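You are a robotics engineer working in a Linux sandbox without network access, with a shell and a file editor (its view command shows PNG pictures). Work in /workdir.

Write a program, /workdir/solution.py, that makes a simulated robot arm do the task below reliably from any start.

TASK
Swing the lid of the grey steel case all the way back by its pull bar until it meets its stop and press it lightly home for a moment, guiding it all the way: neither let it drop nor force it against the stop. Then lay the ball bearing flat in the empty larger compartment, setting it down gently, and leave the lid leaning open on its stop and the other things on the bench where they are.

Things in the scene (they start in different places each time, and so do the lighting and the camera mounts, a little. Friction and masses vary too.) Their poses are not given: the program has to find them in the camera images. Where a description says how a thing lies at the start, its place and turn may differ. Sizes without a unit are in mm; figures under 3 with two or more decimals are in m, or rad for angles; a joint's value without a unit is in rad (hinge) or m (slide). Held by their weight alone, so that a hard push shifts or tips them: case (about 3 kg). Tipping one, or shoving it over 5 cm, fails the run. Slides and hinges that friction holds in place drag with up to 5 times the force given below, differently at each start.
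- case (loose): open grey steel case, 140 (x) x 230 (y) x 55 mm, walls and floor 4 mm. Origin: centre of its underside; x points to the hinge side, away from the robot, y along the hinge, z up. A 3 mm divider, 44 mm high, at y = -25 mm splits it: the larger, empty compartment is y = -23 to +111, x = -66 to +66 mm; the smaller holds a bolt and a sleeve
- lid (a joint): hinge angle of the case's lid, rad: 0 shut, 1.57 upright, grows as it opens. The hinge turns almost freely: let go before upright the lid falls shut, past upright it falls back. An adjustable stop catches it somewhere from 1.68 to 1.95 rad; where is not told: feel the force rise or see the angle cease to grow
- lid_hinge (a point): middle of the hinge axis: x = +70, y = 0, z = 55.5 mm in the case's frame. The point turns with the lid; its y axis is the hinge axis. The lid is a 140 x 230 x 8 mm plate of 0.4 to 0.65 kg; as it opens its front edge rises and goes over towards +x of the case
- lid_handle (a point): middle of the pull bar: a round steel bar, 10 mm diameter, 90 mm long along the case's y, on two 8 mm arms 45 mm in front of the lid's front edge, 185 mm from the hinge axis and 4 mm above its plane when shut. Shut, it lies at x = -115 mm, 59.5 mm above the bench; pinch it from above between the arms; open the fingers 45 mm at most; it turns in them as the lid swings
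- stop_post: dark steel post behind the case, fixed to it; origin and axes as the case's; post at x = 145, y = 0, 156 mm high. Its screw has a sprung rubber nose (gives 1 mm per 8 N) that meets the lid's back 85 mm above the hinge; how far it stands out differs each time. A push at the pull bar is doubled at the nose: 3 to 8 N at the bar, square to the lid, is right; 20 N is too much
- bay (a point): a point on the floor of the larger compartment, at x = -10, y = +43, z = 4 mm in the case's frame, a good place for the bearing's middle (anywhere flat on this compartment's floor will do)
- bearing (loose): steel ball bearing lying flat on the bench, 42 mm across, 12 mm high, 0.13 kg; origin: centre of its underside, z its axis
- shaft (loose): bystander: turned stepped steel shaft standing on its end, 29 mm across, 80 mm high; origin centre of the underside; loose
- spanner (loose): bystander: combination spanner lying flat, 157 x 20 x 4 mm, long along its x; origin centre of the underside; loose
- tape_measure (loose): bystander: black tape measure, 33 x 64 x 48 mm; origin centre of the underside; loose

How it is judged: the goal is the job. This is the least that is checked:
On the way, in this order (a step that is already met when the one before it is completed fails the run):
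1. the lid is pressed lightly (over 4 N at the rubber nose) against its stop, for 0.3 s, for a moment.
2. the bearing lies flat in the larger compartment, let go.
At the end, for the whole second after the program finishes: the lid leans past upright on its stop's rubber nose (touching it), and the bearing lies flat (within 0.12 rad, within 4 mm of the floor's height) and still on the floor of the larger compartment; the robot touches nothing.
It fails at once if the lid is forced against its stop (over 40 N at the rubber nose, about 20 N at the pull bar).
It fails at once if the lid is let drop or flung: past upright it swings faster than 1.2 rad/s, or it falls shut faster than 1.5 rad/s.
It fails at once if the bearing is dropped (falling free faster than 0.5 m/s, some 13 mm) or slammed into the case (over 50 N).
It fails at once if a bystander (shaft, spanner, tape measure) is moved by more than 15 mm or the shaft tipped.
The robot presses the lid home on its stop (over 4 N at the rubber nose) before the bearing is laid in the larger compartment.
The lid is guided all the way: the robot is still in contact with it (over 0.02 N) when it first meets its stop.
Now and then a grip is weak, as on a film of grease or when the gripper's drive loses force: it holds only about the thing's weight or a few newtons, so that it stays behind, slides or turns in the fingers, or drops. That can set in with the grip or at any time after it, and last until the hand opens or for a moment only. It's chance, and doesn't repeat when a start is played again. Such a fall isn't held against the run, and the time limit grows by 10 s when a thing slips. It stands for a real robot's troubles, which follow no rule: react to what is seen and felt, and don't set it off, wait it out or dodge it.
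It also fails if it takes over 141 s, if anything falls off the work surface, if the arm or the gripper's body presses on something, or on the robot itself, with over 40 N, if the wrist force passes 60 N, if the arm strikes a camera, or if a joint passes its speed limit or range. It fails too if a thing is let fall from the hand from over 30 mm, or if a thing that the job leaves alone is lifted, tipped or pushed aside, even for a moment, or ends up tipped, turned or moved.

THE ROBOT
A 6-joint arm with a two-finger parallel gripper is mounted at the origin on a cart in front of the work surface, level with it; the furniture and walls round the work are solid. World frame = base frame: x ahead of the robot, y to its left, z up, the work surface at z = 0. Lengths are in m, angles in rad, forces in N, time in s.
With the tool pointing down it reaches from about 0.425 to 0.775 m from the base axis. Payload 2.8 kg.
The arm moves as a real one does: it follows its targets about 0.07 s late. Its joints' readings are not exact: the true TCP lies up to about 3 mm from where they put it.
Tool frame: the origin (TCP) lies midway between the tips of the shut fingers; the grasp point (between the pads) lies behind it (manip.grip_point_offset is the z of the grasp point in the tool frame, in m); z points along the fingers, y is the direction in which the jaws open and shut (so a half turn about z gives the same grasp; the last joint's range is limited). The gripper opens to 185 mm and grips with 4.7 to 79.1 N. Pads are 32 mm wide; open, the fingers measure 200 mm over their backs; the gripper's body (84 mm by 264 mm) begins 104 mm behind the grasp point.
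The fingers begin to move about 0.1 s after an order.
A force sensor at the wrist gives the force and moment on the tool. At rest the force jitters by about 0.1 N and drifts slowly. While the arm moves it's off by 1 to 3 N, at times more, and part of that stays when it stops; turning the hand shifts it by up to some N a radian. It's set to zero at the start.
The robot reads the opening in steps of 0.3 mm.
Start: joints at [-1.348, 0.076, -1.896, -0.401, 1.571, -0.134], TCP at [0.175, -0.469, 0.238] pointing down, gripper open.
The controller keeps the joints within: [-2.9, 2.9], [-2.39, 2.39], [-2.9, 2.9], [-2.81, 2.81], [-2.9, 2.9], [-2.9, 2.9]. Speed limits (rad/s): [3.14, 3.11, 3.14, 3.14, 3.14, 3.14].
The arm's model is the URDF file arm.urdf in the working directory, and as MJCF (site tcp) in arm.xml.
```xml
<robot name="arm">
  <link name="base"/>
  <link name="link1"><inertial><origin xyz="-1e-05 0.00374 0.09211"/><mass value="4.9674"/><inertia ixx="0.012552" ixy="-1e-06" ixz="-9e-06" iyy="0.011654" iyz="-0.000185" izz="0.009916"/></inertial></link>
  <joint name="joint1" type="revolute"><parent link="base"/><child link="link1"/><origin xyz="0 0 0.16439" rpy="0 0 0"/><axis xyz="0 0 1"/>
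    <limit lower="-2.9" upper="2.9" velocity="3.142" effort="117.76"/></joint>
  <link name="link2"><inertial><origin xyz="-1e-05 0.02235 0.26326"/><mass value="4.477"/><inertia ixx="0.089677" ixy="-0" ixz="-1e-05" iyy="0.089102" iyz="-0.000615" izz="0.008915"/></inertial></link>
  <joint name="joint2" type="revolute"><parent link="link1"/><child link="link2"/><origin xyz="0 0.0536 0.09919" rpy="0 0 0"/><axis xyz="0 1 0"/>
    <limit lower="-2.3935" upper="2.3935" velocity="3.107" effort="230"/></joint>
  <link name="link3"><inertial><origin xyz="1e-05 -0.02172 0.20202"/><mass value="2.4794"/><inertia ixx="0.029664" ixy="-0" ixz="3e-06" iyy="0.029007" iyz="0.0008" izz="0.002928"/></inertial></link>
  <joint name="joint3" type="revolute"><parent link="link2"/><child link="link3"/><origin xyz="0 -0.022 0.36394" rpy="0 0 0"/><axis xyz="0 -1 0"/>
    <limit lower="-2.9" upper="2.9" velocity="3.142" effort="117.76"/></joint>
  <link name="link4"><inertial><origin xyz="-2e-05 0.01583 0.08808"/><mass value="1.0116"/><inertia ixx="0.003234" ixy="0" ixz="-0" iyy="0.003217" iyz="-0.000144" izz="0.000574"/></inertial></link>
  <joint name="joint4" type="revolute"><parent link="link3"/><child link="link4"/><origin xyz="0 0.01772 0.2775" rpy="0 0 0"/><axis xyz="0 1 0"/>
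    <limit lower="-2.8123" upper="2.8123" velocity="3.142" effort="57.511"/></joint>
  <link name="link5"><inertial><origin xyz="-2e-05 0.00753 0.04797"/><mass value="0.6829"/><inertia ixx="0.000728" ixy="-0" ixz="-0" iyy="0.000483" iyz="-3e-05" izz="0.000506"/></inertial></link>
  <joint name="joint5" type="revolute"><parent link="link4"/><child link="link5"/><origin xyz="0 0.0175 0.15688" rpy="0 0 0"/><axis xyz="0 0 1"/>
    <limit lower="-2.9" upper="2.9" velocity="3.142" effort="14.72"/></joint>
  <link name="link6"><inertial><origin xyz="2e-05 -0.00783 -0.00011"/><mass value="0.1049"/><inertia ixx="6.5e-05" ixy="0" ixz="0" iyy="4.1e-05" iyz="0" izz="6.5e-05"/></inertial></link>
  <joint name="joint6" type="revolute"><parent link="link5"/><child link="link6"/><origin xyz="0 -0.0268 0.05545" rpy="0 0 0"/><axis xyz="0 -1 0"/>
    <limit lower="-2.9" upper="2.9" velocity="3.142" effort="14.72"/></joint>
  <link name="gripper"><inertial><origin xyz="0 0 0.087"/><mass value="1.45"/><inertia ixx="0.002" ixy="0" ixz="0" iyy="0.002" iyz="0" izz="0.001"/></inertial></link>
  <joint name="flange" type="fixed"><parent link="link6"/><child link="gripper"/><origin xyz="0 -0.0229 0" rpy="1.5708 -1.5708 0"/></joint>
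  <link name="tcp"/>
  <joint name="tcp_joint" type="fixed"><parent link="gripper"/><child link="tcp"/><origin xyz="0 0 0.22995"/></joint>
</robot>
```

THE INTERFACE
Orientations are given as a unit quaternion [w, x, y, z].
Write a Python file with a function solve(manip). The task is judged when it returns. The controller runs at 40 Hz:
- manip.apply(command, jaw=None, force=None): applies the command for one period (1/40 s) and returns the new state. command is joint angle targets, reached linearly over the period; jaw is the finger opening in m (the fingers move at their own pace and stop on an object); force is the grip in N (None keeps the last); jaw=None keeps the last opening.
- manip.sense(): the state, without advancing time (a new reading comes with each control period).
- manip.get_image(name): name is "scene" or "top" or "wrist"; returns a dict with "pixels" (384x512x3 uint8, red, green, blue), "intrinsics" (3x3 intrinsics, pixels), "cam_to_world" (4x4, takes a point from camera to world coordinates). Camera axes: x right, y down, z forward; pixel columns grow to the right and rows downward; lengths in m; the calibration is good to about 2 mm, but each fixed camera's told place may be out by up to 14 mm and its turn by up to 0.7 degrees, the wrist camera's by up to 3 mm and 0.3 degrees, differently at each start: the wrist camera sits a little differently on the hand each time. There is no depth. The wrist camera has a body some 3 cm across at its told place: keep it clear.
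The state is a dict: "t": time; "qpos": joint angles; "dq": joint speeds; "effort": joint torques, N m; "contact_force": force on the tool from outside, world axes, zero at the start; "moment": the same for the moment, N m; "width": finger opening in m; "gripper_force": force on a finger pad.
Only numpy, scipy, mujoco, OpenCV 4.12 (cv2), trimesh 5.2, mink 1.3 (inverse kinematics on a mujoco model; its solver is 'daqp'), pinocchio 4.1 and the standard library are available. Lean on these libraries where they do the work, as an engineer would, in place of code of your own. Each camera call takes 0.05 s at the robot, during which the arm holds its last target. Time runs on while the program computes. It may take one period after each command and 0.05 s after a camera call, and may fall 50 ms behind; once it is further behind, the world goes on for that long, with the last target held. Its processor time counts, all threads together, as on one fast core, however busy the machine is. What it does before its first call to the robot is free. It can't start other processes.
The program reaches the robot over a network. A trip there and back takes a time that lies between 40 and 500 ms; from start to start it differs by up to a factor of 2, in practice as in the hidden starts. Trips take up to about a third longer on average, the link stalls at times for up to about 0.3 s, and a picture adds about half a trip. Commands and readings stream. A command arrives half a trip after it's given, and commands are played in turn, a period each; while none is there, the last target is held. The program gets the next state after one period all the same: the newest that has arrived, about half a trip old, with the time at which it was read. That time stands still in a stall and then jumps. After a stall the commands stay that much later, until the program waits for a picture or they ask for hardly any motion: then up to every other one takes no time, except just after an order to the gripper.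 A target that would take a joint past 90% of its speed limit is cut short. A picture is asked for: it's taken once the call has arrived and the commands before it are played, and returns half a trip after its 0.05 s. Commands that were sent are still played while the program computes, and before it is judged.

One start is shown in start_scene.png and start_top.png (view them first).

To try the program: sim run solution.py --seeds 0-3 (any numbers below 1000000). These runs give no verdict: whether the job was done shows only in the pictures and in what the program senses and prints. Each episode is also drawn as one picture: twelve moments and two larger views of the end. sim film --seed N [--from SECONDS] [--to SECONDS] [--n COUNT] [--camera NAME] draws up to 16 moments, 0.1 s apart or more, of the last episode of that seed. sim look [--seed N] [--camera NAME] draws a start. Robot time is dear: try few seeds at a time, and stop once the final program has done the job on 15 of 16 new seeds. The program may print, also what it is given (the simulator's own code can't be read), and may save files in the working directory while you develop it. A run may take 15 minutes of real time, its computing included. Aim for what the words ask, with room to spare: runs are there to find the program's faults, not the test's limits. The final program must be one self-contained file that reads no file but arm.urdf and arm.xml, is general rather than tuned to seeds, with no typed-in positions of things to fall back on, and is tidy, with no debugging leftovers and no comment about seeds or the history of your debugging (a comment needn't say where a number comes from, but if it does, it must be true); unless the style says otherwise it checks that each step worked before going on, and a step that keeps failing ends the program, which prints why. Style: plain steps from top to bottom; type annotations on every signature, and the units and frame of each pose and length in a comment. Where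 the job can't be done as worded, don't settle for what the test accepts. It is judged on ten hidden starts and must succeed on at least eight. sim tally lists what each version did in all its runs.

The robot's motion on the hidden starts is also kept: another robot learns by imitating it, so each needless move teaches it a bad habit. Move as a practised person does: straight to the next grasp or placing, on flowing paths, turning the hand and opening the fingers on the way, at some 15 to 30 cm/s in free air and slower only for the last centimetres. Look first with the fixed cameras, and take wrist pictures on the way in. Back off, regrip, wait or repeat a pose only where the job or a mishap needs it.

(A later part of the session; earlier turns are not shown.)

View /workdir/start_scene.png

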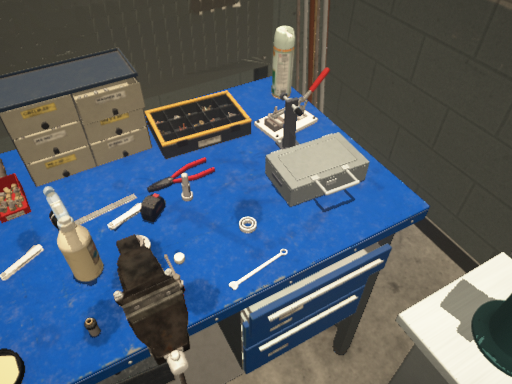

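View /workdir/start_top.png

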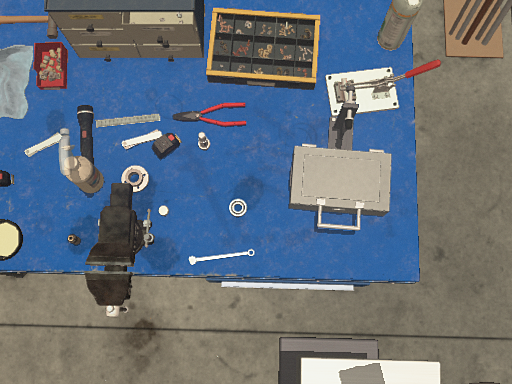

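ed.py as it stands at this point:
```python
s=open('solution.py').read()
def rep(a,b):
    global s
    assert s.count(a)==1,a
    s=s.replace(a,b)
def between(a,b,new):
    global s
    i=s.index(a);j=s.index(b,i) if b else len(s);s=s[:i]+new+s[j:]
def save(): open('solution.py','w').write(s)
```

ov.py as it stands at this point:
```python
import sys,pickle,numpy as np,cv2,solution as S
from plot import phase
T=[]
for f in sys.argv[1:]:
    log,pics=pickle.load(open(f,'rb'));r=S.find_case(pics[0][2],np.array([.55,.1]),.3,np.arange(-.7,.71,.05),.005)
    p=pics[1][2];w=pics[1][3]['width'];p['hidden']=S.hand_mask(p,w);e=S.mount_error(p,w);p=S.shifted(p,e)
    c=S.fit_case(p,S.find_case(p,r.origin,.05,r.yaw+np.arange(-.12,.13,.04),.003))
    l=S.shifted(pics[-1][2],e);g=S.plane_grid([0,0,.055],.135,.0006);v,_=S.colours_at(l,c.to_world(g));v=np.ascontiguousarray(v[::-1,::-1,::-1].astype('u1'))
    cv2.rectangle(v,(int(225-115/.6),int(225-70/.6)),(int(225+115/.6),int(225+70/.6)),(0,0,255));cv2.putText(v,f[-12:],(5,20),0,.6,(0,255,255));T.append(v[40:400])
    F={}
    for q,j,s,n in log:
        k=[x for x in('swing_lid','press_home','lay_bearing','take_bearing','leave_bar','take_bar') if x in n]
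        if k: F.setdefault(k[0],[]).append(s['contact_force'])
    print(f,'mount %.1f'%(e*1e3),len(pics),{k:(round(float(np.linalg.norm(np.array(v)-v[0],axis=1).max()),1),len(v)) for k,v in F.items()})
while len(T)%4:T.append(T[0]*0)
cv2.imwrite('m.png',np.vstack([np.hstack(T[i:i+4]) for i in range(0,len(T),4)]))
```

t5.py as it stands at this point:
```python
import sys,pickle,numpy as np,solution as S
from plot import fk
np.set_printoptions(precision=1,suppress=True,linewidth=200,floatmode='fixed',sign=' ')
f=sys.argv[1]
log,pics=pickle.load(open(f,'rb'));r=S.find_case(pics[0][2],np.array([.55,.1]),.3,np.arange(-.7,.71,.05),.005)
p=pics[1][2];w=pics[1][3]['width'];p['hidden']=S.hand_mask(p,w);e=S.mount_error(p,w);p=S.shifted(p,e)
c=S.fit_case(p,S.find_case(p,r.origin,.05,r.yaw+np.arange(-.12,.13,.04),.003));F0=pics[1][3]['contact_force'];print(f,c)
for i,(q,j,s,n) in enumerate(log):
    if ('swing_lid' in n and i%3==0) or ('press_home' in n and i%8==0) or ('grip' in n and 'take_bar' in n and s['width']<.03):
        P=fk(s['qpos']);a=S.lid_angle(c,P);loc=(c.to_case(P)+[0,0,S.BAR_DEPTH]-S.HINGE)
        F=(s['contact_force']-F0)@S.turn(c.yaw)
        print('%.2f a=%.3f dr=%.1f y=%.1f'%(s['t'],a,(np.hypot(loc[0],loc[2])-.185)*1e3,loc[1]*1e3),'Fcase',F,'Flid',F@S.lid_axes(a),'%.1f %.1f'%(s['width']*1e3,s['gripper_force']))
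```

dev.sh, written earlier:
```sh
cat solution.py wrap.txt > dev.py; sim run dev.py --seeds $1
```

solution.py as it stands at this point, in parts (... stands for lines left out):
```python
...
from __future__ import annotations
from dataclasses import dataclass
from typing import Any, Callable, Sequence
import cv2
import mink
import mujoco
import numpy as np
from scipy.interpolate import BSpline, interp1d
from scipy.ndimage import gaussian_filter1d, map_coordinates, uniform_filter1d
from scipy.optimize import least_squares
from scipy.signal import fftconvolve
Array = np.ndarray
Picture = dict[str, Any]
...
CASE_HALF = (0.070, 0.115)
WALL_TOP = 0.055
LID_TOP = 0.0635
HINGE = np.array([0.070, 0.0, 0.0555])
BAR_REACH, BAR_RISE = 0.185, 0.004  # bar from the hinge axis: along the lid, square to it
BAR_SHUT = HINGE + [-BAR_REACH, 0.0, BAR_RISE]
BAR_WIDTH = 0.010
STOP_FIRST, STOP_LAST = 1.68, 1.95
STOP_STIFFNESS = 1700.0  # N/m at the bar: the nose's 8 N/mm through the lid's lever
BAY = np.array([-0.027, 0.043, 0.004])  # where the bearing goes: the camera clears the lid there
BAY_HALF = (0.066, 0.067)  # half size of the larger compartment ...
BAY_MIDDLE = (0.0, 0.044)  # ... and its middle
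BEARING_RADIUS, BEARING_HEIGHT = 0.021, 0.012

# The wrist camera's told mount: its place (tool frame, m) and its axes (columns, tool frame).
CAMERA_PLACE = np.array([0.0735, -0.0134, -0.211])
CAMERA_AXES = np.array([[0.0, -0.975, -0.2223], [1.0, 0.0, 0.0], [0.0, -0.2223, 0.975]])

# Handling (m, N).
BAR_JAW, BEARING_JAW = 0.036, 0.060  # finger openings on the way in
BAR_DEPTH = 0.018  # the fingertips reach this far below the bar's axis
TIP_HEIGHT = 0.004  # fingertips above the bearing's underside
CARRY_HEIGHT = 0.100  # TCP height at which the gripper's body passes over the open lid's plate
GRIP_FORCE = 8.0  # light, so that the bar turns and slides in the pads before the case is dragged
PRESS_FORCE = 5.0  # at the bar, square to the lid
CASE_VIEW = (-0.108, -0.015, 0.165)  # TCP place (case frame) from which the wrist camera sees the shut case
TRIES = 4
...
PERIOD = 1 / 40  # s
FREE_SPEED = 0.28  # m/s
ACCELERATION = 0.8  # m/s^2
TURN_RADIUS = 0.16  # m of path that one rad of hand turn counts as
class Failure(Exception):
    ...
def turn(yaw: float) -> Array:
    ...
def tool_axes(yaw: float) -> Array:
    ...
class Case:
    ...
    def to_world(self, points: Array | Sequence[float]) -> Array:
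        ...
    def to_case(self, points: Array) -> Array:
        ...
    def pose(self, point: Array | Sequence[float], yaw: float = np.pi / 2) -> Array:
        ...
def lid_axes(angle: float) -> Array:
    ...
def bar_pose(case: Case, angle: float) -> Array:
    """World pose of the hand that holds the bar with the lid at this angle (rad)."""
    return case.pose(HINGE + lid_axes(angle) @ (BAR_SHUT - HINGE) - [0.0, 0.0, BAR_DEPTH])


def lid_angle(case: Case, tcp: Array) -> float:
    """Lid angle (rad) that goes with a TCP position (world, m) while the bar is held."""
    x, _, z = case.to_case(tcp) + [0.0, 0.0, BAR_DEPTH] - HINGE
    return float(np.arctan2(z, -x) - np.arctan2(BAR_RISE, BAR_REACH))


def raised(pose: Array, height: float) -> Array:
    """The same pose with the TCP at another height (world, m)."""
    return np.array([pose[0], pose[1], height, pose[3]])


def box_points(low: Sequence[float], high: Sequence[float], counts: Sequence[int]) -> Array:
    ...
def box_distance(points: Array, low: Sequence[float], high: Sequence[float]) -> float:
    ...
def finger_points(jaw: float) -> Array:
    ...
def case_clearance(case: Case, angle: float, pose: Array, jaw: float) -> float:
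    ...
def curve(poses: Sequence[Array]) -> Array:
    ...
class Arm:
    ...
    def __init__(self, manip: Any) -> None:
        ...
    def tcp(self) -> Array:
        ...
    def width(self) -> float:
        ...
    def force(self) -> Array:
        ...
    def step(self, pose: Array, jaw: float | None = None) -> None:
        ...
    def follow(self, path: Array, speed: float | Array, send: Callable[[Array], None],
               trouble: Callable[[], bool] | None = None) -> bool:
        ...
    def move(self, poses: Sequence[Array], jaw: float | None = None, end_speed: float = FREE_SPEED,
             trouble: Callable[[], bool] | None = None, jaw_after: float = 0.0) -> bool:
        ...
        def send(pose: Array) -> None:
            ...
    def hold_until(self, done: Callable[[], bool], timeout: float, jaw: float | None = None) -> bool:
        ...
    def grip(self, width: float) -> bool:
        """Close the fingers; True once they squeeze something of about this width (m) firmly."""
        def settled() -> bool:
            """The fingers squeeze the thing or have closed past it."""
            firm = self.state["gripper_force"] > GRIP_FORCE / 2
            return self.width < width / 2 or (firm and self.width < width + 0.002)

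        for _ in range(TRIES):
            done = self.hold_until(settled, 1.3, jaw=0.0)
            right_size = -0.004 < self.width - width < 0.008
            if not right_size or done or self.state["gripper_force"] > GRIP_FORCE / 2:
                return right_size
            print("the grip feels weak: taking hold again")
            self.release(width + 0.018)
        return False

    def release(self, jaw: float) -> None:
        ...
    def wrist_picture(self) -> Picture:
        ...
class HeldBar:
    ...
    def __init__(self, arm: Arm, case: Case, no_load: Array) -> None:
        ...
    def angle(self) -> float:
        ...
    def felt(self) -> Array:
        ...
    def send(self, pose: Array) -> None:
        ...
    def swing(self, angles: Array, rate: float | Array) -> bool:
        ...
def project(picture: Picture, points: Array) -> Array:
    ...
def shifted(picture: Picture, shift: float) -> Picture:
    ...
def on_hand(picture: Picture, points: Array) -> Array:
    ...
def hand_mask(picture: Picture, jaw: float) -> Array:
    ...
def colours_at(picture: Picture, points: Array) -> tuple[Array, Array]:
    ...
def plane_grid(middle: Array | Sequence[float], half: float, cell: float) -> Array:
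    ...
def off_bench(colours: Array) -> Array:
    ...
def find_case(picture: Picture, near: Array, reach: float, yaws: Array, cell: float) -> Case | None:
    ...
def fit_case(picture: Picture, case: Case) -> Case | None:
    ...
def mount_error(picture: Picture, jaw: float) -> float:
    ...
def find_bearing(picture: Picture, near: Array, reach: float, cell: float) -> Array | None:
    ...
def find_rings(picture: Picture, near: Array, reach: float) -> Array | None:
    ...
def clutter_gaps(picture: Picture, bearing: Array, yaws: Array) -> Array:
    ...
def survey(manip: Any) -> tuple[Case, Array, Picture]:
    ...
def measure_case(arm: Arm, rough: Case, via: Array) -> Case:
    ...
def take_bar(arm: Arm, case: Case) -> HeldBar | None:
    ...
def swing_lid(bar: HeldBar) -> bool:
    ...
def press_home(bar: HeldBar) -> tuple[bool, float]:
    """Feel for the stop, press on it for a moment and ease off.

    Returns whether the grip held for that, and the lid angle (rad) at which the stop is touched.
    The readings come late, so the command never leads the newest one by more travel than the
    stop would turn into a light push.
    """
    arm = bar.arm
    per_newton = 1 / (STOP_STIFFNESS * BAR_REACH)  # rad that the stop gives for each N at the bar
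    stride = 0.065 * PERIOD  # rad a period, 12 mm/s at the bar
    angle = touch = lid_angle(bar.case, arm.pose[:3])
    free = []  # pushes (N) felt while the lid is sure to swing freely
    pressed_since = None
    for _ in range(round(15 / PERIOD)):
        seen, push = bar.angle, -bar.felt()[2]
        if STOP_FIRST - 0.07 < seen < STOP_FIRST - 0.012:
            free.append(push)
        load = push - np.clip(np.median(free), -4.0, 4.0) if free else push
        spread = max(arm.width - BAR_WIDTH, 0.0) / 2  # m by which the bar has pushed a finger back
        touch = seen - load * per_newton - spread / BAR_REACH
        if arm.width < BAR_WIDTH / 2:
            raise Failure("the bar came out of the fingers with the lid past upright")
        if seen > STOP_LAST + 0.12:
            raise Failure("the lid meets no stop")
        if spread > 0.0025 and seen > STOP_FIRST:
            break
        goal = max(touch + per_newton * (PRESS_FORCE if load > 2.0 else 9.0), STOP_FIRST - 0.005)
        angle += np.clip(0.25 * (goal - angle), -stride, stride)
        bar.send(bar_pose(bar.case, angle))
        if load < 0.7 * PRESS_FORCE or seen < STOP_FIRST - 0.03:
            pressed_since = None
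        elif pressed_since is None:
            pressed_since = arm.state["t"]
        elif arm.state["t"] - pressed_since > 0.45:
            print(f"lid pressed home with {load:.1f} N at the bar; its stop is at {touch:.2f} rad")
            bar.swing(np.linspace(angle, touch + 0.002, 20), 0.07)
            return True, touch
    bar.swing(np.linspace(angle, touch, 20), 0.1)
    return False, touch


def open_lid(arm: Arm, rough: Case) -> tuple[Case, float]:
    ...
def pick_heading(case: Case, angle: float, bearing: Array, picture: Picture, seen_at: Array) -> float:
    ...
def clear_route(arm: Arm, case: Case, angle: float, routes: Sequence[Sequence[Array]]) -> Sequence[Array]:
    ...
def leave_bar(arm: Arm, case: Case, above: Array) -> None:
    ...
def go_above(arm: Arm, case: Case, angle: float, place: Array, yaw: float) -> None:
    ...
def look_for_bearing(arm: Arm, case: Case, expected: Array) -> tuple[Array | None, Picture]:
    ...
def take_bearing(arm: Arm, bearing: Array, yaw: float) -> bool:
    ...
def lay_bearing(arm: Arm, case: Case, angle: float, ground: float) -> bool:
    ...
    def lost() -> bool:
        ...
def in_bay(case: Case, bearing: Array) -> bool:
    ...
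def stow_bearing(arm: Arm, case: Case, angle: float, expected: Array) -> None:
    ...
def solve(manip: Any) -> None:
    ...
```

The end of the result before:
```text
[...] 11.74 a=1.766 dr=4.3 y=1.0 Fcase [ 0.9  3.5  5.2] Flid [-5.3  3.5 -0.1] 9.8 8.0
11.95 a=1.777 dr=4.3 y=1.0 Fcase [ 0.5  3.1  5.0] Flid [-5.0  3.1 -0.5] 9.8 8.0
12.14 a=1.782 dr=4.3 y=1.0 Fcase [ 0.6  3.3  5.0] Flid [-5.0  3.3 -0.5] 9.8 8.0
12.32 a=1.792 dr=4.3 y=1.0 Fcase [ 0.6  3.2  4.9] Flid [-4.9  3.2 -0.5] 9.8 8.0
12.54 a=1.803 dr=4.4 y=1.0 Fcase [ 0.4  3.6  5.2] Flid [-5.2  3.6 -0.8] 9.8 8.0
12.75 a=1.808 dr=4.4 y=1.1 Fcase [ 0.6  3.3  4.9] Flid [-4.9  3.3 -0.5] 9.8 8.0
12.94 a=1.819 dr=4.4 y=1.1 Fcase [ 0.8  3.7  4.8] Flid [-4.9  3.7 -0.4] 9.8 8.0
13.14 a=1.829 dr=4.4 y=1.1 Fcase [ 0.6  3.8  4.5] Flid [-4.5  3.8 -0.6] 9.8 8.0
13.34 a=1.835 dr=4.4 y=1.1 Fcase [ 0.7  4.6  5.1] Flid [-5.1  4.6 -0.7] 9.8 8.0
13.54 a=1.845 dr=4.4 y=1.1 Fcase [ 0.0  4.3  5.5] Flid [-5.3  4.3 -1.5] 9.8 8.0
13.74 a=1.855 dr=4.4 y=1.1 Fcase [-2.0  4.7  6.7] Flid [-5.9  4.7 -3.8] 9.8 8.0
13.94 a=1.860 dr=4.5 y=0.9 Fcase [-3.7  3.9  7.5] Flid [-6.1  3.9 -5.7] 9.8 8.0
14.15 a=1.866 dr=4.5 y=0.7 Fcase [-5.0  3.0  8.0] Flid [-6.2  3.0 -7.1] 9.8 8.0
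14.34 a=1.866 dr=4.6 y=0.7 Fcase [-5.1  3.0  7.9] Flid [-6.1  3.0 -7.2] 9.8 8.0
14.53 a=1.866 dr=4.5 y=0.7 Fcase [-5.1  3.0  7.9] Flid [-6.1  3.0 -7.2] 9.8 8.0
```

```bash
cd /workdir; cp m.png before.png; python - <<'E'
from ed import *
rep("BAR_DEPTH = 0.018  # the fingertips reach this far below the bar's axis","""BAR_DEPTH = 0.022  # the fingertips reach this far below the shut lid's bar
BAR_ROLL = 0.004  # m per rad of swing by which the turning bar rolls down the pad that pushes it
BAR_NUDGE = 0.0015  # lead of the hand towards the hinge, which keeps the bar on that pad""")
between('    return case.pose(HINGE + lid_axes','def raised','''    bar = HINGE + lid_axes(angle) @ (BAR_SHUT - HINGE)
    return case.pose(bar + [BAR_NUDGE * min(angle / 0.1, 1.0), 0.0, BAR_ROLL * angle - BAR_DEPTH])


def lid_angle(case: Case, tcp: Array) -> float:
    """Lid angle (rad) that goes with a TCP position (world, m) while the bar is held."""
    x, _, z = case.to_case(tcp) + [-BAR_NUDGE, 0.0, BAR_DEPTH] - HINGE
    rolled = BAR_ROLL * np.arctan2(z, -x)
    return float(np.arctan2(z - rolled, -x) - np.arctan2(BAR_RISE, BAR_REACH))


''')
rep("else 9.0), STOP_FIRST - 0.005)","else 8.0), STOP_FIRST - 0.012)")
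rep("seen < STOP_FIRST - 0.012","seen < STOP_FIRST - 0.02")
rep('''            done = self.hold_until(settled, 1.3, jaw=0.0)
''','''            for opening in width + np.linspace(1, 0, 11)[1:] ** 2 * (self.width - width):
                self.step(self.pose, opening - 0.001)  # slowing, so as not to rap the thing
            done = self.hold_until(settled, 1.3, jaw=0.0)
''')
save()
E
mv data/r* old/; sh dev.sh 21-23 | grep -v drawn;sh dev.sh 26 | grep -v drawn; python ov.py data/r*; for f in data/r*; do python t5.py $f | awk 'NR%3==1' | cut -c1-110 | head -24; done
```

View /workdir/m.png

```text
seed 21: ran (23.56 s)
  peaks (forces smoothed over 0.04 s; joint_speed as a share of its limit): {'wrist_N': 16.99, 'joint_speed': 0.55}
  printed:
    lid pressed home with 5.3 N at the bar; its stop is at 1.72 rad
    the lid is open and the bearing lies in the larger compartment
    data/r18266_2149.pkl
seed 22: ran (26.93 s)
  peaks (forces smoothed over 0.04 s; joint_speed as a share of its limit): {'wrist_N': 10.27, 'joint_speed': 0.42}
  printed:
    lid pressed home with 5.2 N at the bar; its stop is at 1.82 rad
    the lid is open and the bearing lies in the larger compartment
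    data/r18279_2148.pkl
seed 23: ran (26.22 s)
  peaks (forces smoothed over 0.04 s; joint_speed as a share of its limit): {'wrist_N': 16.41, 'joint_speed': 0.38}
  printed:
    lid pressed home with 7.1 N at the bar; its stop is at 1.82 rad
    the lid is open and the bearing lies in the larger compartment
    data/r18275_2152.pkl
3 run
seed 26: ran (26.17 s)
  peaks (forces smoothed over 0.04 s; joint_speed as a share of its limit): {'wrist_N': 16.87, 'joint_speed': 0.34}
  printed:
    lid pressed home with 5.8 N at the bar; its stop is at 1.85 rad
    the lid is open and the bearing lies in the larger compartment
    data/r18421_2203.pkl
1 run
data/r18266_2149.pkl mount -0.7 4 {'take_bar': (3.3, 66), 'swing_lid': (15.6, 103), 'press_home': (22.7, 130), 'leave_bar': (5.5, 66), 'take_bearing': (3.2, 64), 'lay_bearing': (10.8, 195)}
data/r18275_2152.pkl mount -0.7 4 {'take_bar': (3.4, 67), 'swing_lid': (12.6, 103), 'press_home': (18.7, 204), 'leave_bar': (3.8, 93), 'take_bearing': (3.4, 67), 'lay_bearing': (8.1, 195)}
data/r18279_2148.pkl mount -0.5 4 {'take_bar': (8.3, 77), 'swing_lid': (9.8, 103), 'press_home': (6.1, 241), 'leave_bar': (4.8, 78), 'take_bearing': (2.9, 68), 'lay_bearing': (11.1, 192)}
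data/r18421_2203.pkl mount 0.5 4 {'take_bar': (5.3, 67), 'swing_lid': (13.3, 103), 'press_home': (16.8, 201), 'leave_bar': (4.3, 88), 'take_bearing': (4.1, 65), 'lay_bearing': (9.2, 190)}
data/r18266_2149.pkl Case(origin=array([ 0.5,  0.1,  0.0]), yaw=np.float64(-0.2912832715452533))
5.68 a=-0.004 dr=-0.6 y=0.1 Fcase [-0.2  0.5 -0.0] Flid [-0.2  0.5 -0.0] 22.0 0.0
5.78 a=-0.004 dr=-0.2 y=-0.0 Fcase [ 0.2  0.2 -0.5] Flid [ 0.2  0.2 -0.5] 12.4 0.0
5.84 a=-0.003 dr=-0.1 y=0.0 Fcase [-1.3  0.9 -1.0] Flid [-1.3  0.9 -1.0] 9.1 8.9
6.08 a=-0.001 dr=-0.1 y=0.0 Fcase [ 1.0  0.4 -2.0] Flid [ 1.0  0.4 -2.0] 9.1 7.9
6.30 a=0.003 dr=-0.2 y=0.1 Fcase [-3.9 -1.4 -2.5] Flid [-3.9 -1.4 -2.5] 9.1 7.9
6.53 a=0.031 dr=1.7 y=-1.0 Fcase [ 2.6 -0.7 -2.6] Flid [ 2.7 -0.7 -2.6] 9.1 8.0
6.75 a=0.114 dr=1.8 y=-0.1 Fcase [ 0.7 -2.1 -3.1] Flid [ 1.0 -2.1 -3.0] 9.1 8.1
6.97 a=0.241 dr=1.7 y=0.2 Fcase [ 3.4 -0.6 -4.9] Flid [ 4.5 -0.6 -3.9] 9.1 8.0
7.20 a=0.428 dr=1.8 y=0.5 Fcase [ 3.8  0.8 -5.3] Flid [ 5.6  0.8 -3.2] 9.1 8.0
7.42 a=0.642 dr=2.3 y=0.7 Fcase [ 3.9 -1.2 -4.9] Flid [ 6.0 -1.2 -1.6] 9.1 8.0
7.65 a=0.887 dr=4.2 y=0.9 Fcase [ 3.3  0.1 -6.3] Flid [ 7.0  0.1 -1.4] 9.1 8.0
7.87 a=1.106 dr=5.3 y=1.1 Fcase [  2.7   1.1 -10.2] Flid [10.3  1.1 -2.1] 9.1 8.8
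8.09 a=1.318 dr=4.4 y=1.0 Fcase [  2.2   1.3 -16.5] Flid [16.5  1.3 -2.0] 9.3 8.6
8.32 a=1.480 dr=3.2 y=1.1 Fcase [  0.9  -0.2 -15.8] Flid [15.8 -0.2 -0.5] 9.6 8.0
8.82 a=1.628 dr=4.6 y=0.2 Fcase [ -2.6   0.4 -15.8] Flid [15.9  0.4 -1.7] 9.8 8.0
9.43 a=1.669 dr=4.6 y=-0.0 Fcase [ -2.7  -0.2 -13.8] Flid [14.0 -0.2 -1.3] 9.8 8.0
10.03 a=1.707 dr=4.6 y=0.4 Fcase [-3.8  0.3 -7.4] Flid [ 7.9  0.3 -2.8] 9.8 8.0
10.62 a=1.733 dr=4.9 y=0.5 Fcase [-4.7  0.1  1.5] Flid [-0.7  0.1 -4.9] 9.8 8.0
11.22 a=1.740 dr=4.8 y=0.4 Fcase [-5.8  0.5  6.7] Flid [-5.6  0.5 -6.8] 9.8 8.0
data/r18275_2152.pkl Case(origin=array([ 0.6,  0.1,  0.0]), yaw=np.float64(-0.23390440052297337))
5.63 a=-0.003 dr=-0.7 y=-0.0 Fcase [-0.3  0.2 -0.3] Flid [-0.3  0.2 -0.3] 22.8 0.0
5.71 a=-0.004 dr=-0.3 y=-0.0 Fcase [-0.4  0.1 -0.2] Flid [-0.4  0.1 -0.2] 14.2 0.0
5.78 a=-0.004 dr=-0.0 y=-0.1 Fcase [-0.4 -0.2 -0.4] Flid [-0.4 -0.2 -0.4] 10.1 0.0
5.91 a=-0.003 dr=0.2 y=-0.0 Fcase [-0.6 -0.2 -2.6] Flid [-0.6 -0.2 -2.6] 9.1 8.0
6.12 a=-0.002 dr=0.1 y=-0.0 Fcase [-0.3 -0.2 -2.7] Flid [-0.3 -0.2 -2.7] 9.1 8.0
6.37 a=0.009 dr=0.1 y=0.0 Fcase [ 6.1  2.0 -3.3] Flid [ 6.1  2.0 -3.2] 9.1 8.0
6.58 a=0.055 dr=1.2 y=-0.3 Fcase [ 1.7 -3.5 -3.5] Flid [ 1.8 -3.5 -3.4] 9.1 8.0
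6.82 a=0.158 dr=1.4 y=0.6 Fcase [ 0.8 -3.1 -3.5] Flid [ 1.3 -3.1 -3.3] 9.1 8.1
7.04 a=0.310 dr=1.3 y=0.9 Fcase [ 4.4 -1.5 -5.7] Flid [ 5.9 -1.5 -4.1] 9.1 8.0
7.06 a=0.323 dr=1.3 y=1.0 Fcase [ 5.2 -1.2 -5.7] Flid [ 6.8 -1.2 -3.8] 9.1 8.0
7.48 a=0.577 dr=1.6 y=1.6 Fcase [ 2.2  3.4 -4.1] Flid [ 4.1  3.4 -2.2] 9.1 8.0
7.71 a=0.763 dr=1.6 y=0.5 Fcase [  7.5  -0.1 -11.5] Flid [13.4 -0.1 -3.1] 9.1 8.0
7.93 a=1.004 dr=3.5 y=0.4 Fcase [ 3.2 -0.1 -9.8] Flid [10.0 -0.1 -2.6] 9.1 8.6
8.16 a=1.230 dr=3.6 y=0.6 Fcase [  3.9   0.3 -11.9] Flid [12.5  0.3 -0.3] 9.6 8.3
8.39 a=1.427 dr=3.6 y=0.7 Fcase [  0.5   0.3 -10.7] Flid [10.7  0.3 -1.1] 9.8 8.0
8.89 a=1.619 dr=3.6 y=0.6 Fcase [ -1.2   1.7 -15.7] Flid [15.7  1.7 -0.5] 9.8 8.0
9.48 a=1.664 dr=5.1 y=0.0 Fcase [ -1.9   0.3 -15.7] Flid [15.8  0.3 -0.4] 9.8 8.0
10.07 a=1.693 dr=5.0 y=0.0 Fcase [ -1.5  -0.2 -11.0] Flid [11.1 -0.2 -0.2] 9.8 8.0
10.69 a=1.725 dr=4.8 y=0.1 Fcase [-0.8 -1.0 -2.9] Flid [ 3.0 -1.0 -0.4] 9.8 8.0
11.27 a=1.756 dr=4.5 y=0.1 Fcase [ 0.6 -0.5  3.1] Flid [-3.2 -0.5 -0.0] 9.8 8.0
11.89 a=1.790 dr=4.0 y=0.1 Fcase [ 1.6 -0.4  4.5] Flid [-4.7 -0.4  0.6] 9.8 8.0
12.48 a=1.822 dr=3.7 y=0.1 Fcase [-0.6  0.3  5.5] Flid [-5.2  0.3 -1.9] 9.8 8.0
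13.08 a=1.840 dr=3.5 y=0.1 Fcase [-6.1 -1.2  7.2] Flid [-5.3 -1.2 -7.7] 9.8 8.0
data/r18279_2148.pkl Case(origin=array([ 0.6,  0.0,  0.0]), yaw=np.float64(0.09326610490016927))
5.78 a=0.007 dr=-1.1 y=-0.4 Fcase [-0.3 -0.1  0.3] Flid [-0.3 -0.1  0.3] 19.9 0.0
5.84 a=0.006 dr=-0.9 y=-0.4 Fcase [-0.1 -0.4  0.1] Flid [-0.1 -0.4  0.1] 13.2 0.0
5.92 a=0.005 dr=-0.5 y=-0.2 Fcase [-0.7  0.3  4.4] Flid [-0.8  0.3  4.4] 9.6 7.7
6.12 a=0.005 dr=-0.5 y=-0.2 Fcase [-2.7 -0.7  8.2] Flid [-2.7 -0.7  8.2] 9.3 7.5
6.33 a=0.004 dr=-0.5 y=-0.2 Fcase [-2.8 -0.7  8.3] Flid [-2.8 -0.7  8.3] 9.3 7.5
6.57 a=0.004 dr=-0.5 y=-0.2 Fcase [-2.8 -0.6  8.2] Flid [-2.8 -0.6  8.2] 9.3 7.5
6.78 a=0.011 dr=2.6 y=0.7 Fcase [ 1.9 -1.0 -2.9] Flid [ 2.0 -1.0 -2.9] 9.6 8.0
7.01 a=0.084 dr=2.4 y=0.9 Fcase [-4.6 -0.8 -2.2] Flid [-4.4 -0.8 -2.6] 9.6 7.9
7.25 a=0.218 dr=2.0 y=0.9 Fcase [-5.5 -0.4 -1.6] Flid [-5.0 -0.4 -2.8] 9.8 8.0
7.47 a=0.394 dr=1.4 y=0.8 Fcase [-5.9 -0.7 -0.4] Flid [-5.3 -0.7 -2.6] 9.8 8.0
7.70 a=0.619 dr=1.2 y=0.6 Fcase [-5.2  0.6  2.9] Flid [-5.9  0.6 -0.7] 9.8 8.0
7.92 a=0.858 dr=3.1 y=0.5 Fcase [ 3.8  0.5 -5.0] Flid [ 6.3  0.5 -0.3] 9.8 8.0
8.12 a=1.077 dr=5.1 y=0.6 Fcase [-4.0  2.2  4.9] Flid [-6.2  2.2 -1.2] 9.8 8.0
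8.35 a=1.305 dr=6.8 y=0.6 Fcase [-0.8  0.5  0.7] Flid [-0.8  0.5 -0.6] 9.8 8.0
8.74 a=1.563 dr=7.7 y=0.6 Fcase [-1.4  1.4  1.0] Flid [-1.0  1.4 -1.4] 9.8 8.0
9.32 a=1.646 dr=7.6 y=0.5 Fcase [ 0.2  4.7  2.7] Flid [-2.7  4.7  0.0] 9.8 8.0
9.95 a=1.673 dr=7.5 y=0.1 Fcase [-0.1  5.0  3.8] Flid [-3.7  5.0 -0.5] 9.8 8.0
10.54 a=1.697 dr=7.5 y=0.0 Fcase [-0.0  2.8  2.7] Flid [-2.7  2.8 -0.4] 9.8 8.0
11.14 a=1.721 dr=7.4 y=0.0 Fcase [-0.0  2.9  0.7] Flid [-0.7  2.9 -0.1] 9.8 8.0
11.74 a=1.745 dr=7.5 y=-0.0 Fcase [-0.5  2.5 -1.8] Flid [ 1.8  2.5 -0.2] 9.8 8.0
12.32 a=1.769 dr=7.6 y=-0.0 Fcase [-1.5  1.8 -3.3] Flid [ 3.6  1.8 -0.8] 9.8 8.0
12.94 a=1.792 dr=7.8 y=-0.0 Fcase [-1.5  1.9 -4.7] Flid [ 4.9  1.9 -0.4] 9.8 8.0
13.54 a=1.816 dr=7.9 y=-0.0 Fcase [-2.8  2.2 -3.7] Flid [ 4.3  2.2 -1.8] 9.8 8.0
data/r18421_2203.pkl Case(origin=array([ 0.6,  0.1,  0.0]), yaw=np.float64(0.12449839219381924))
5.88 a=-0.003 dr=-0.5 y=-0.2 Fcase [-0.0  0.0  0.4] Flid [-0.0  0.0  0.4] 21.0 0.0
5.94 a=-0.004 dr=-0.2 y=-0.1 Fcase [-0.1  0.1 -0.0] Flid [-0.1  0.1 -0.0] 13.7 0.0
6.03 a=-0.004 dr=-0.2 y=-0.0 Fcase [ 5.1  0.5  1.6] Flid [ 5.1  0.5  1.6] 8.8 9.9
6.24 a=-0.002 dr=-0.1 y=-0.0 Fcase [ 2.6  0.3 -2.9] Flid [ 2.6  0.3 -2.9] 9.1 8.0
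6.47 a=0.001 dr=-0.2 y=-0.0 Fcase [-0.4  0.0 -3.1] Flid [-0.4  0.0 -3.1] 9.1 8.0
6.71 a=0.024 dr=1.7 y=-0.1 Fcase [ 5.1  0.7 -4.2] Flid [ 5.2  0.7 -4.1] 9.1 8.0
6.93 a=0.097 dr=1.8 y=-0.1 Fcase [-3.6 -0.4 -2.7] Flid [-3.3 -0.4 -3.0] 9.1 8.0
7.16 a=0.215 dr=1.9 y=-0.0 Fcase [-3.7 -1.2 -2.1] Flid [-3.2 -1.2 -2.9] 9.1 8.2
7.38 a=0.385 dr=2.0 y=0.2 Fcase [-7.4 -0.0 -0.3] Flid [-6.7 -0.0 -3.1] 9.1 8.2
7.61 a=0.610 dr=1.7 y=0.5 Fcase [-1.4 -1.3 -4.2] Flid [ 1.3 -1.3 -4.2] 9.1 8.3
7.83 a=0.856 dr=3.9 y=0.9 Fcase [ 4.6  0.3 -9.2] Flid [ 9.9  0.3 -2.6] 9.1 8.5
8.06 a=1.080 dr=4.4 y=1.4 Fcase [  3.6  -1.3 -11.9] Flid [12.2 -1.3 -2.4] 9.3 8.7
8.28 a=1.295 dr=4.4 y=1.8 Fcase [  0.9  -4.1 -11.2] Flid [11.0 -4.1 -2.2] 9.6 8.0
8.50 a=1.466 dr=4.1 y=2.1 Fcase [ -0.3  -4.4 -11.6] Flid [11.5 -4.4 -1.5] 9.8 8.0
8.93 a=1.617 dr=3.9 y=2.4 Fcase [ -1.3   1.3 -14.6] Flid [14.6  1.3 -0.6] 9.8 8.0
9.53 a=1.665 dr=5.3 y=0.3 Fcase [ -2.1   3.0 -13.5] Flid [13.7  3.0 -0.9] 9.8 8.0
10.13 a=1.696 dr=5.2 y=0.2 Fcase [-1.4  3.0 -8.3] Flid [ 8.4  3.0 -0.4] 9.8 8.0
10.73 a=1.730 dr=5.0 y=0.2 Fcase [-0.8  3.4 -2.8] Flid [ 2.9  3.4 -0.3] 9.8 8.0
11.32 a=1.766 dr=4.7 y=0.1 Fcase [ 0.6  3.7  1.2] Flid [-1.3  3.7  0.3] 9.8 8.0
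11.93 a=1.802 dr=4.3 y=0.1 Fcase [ 0.9  4.3  2.7] Flid [-2.8  4.3  0.2] 9.8 8.0
12.52 a=1.837 dr=3.9 y=0.1 Fcase [ 0.9  3.3  1.1] Flid [-1.3  3.3  0.6] 9.8 8.0
13.12 a=1.867 dr=3.8 y=-0.1 Fcase [-6.2  3.1  3.3] Flid [-1.4  3.1 -6.9] 9.8 8.0
```

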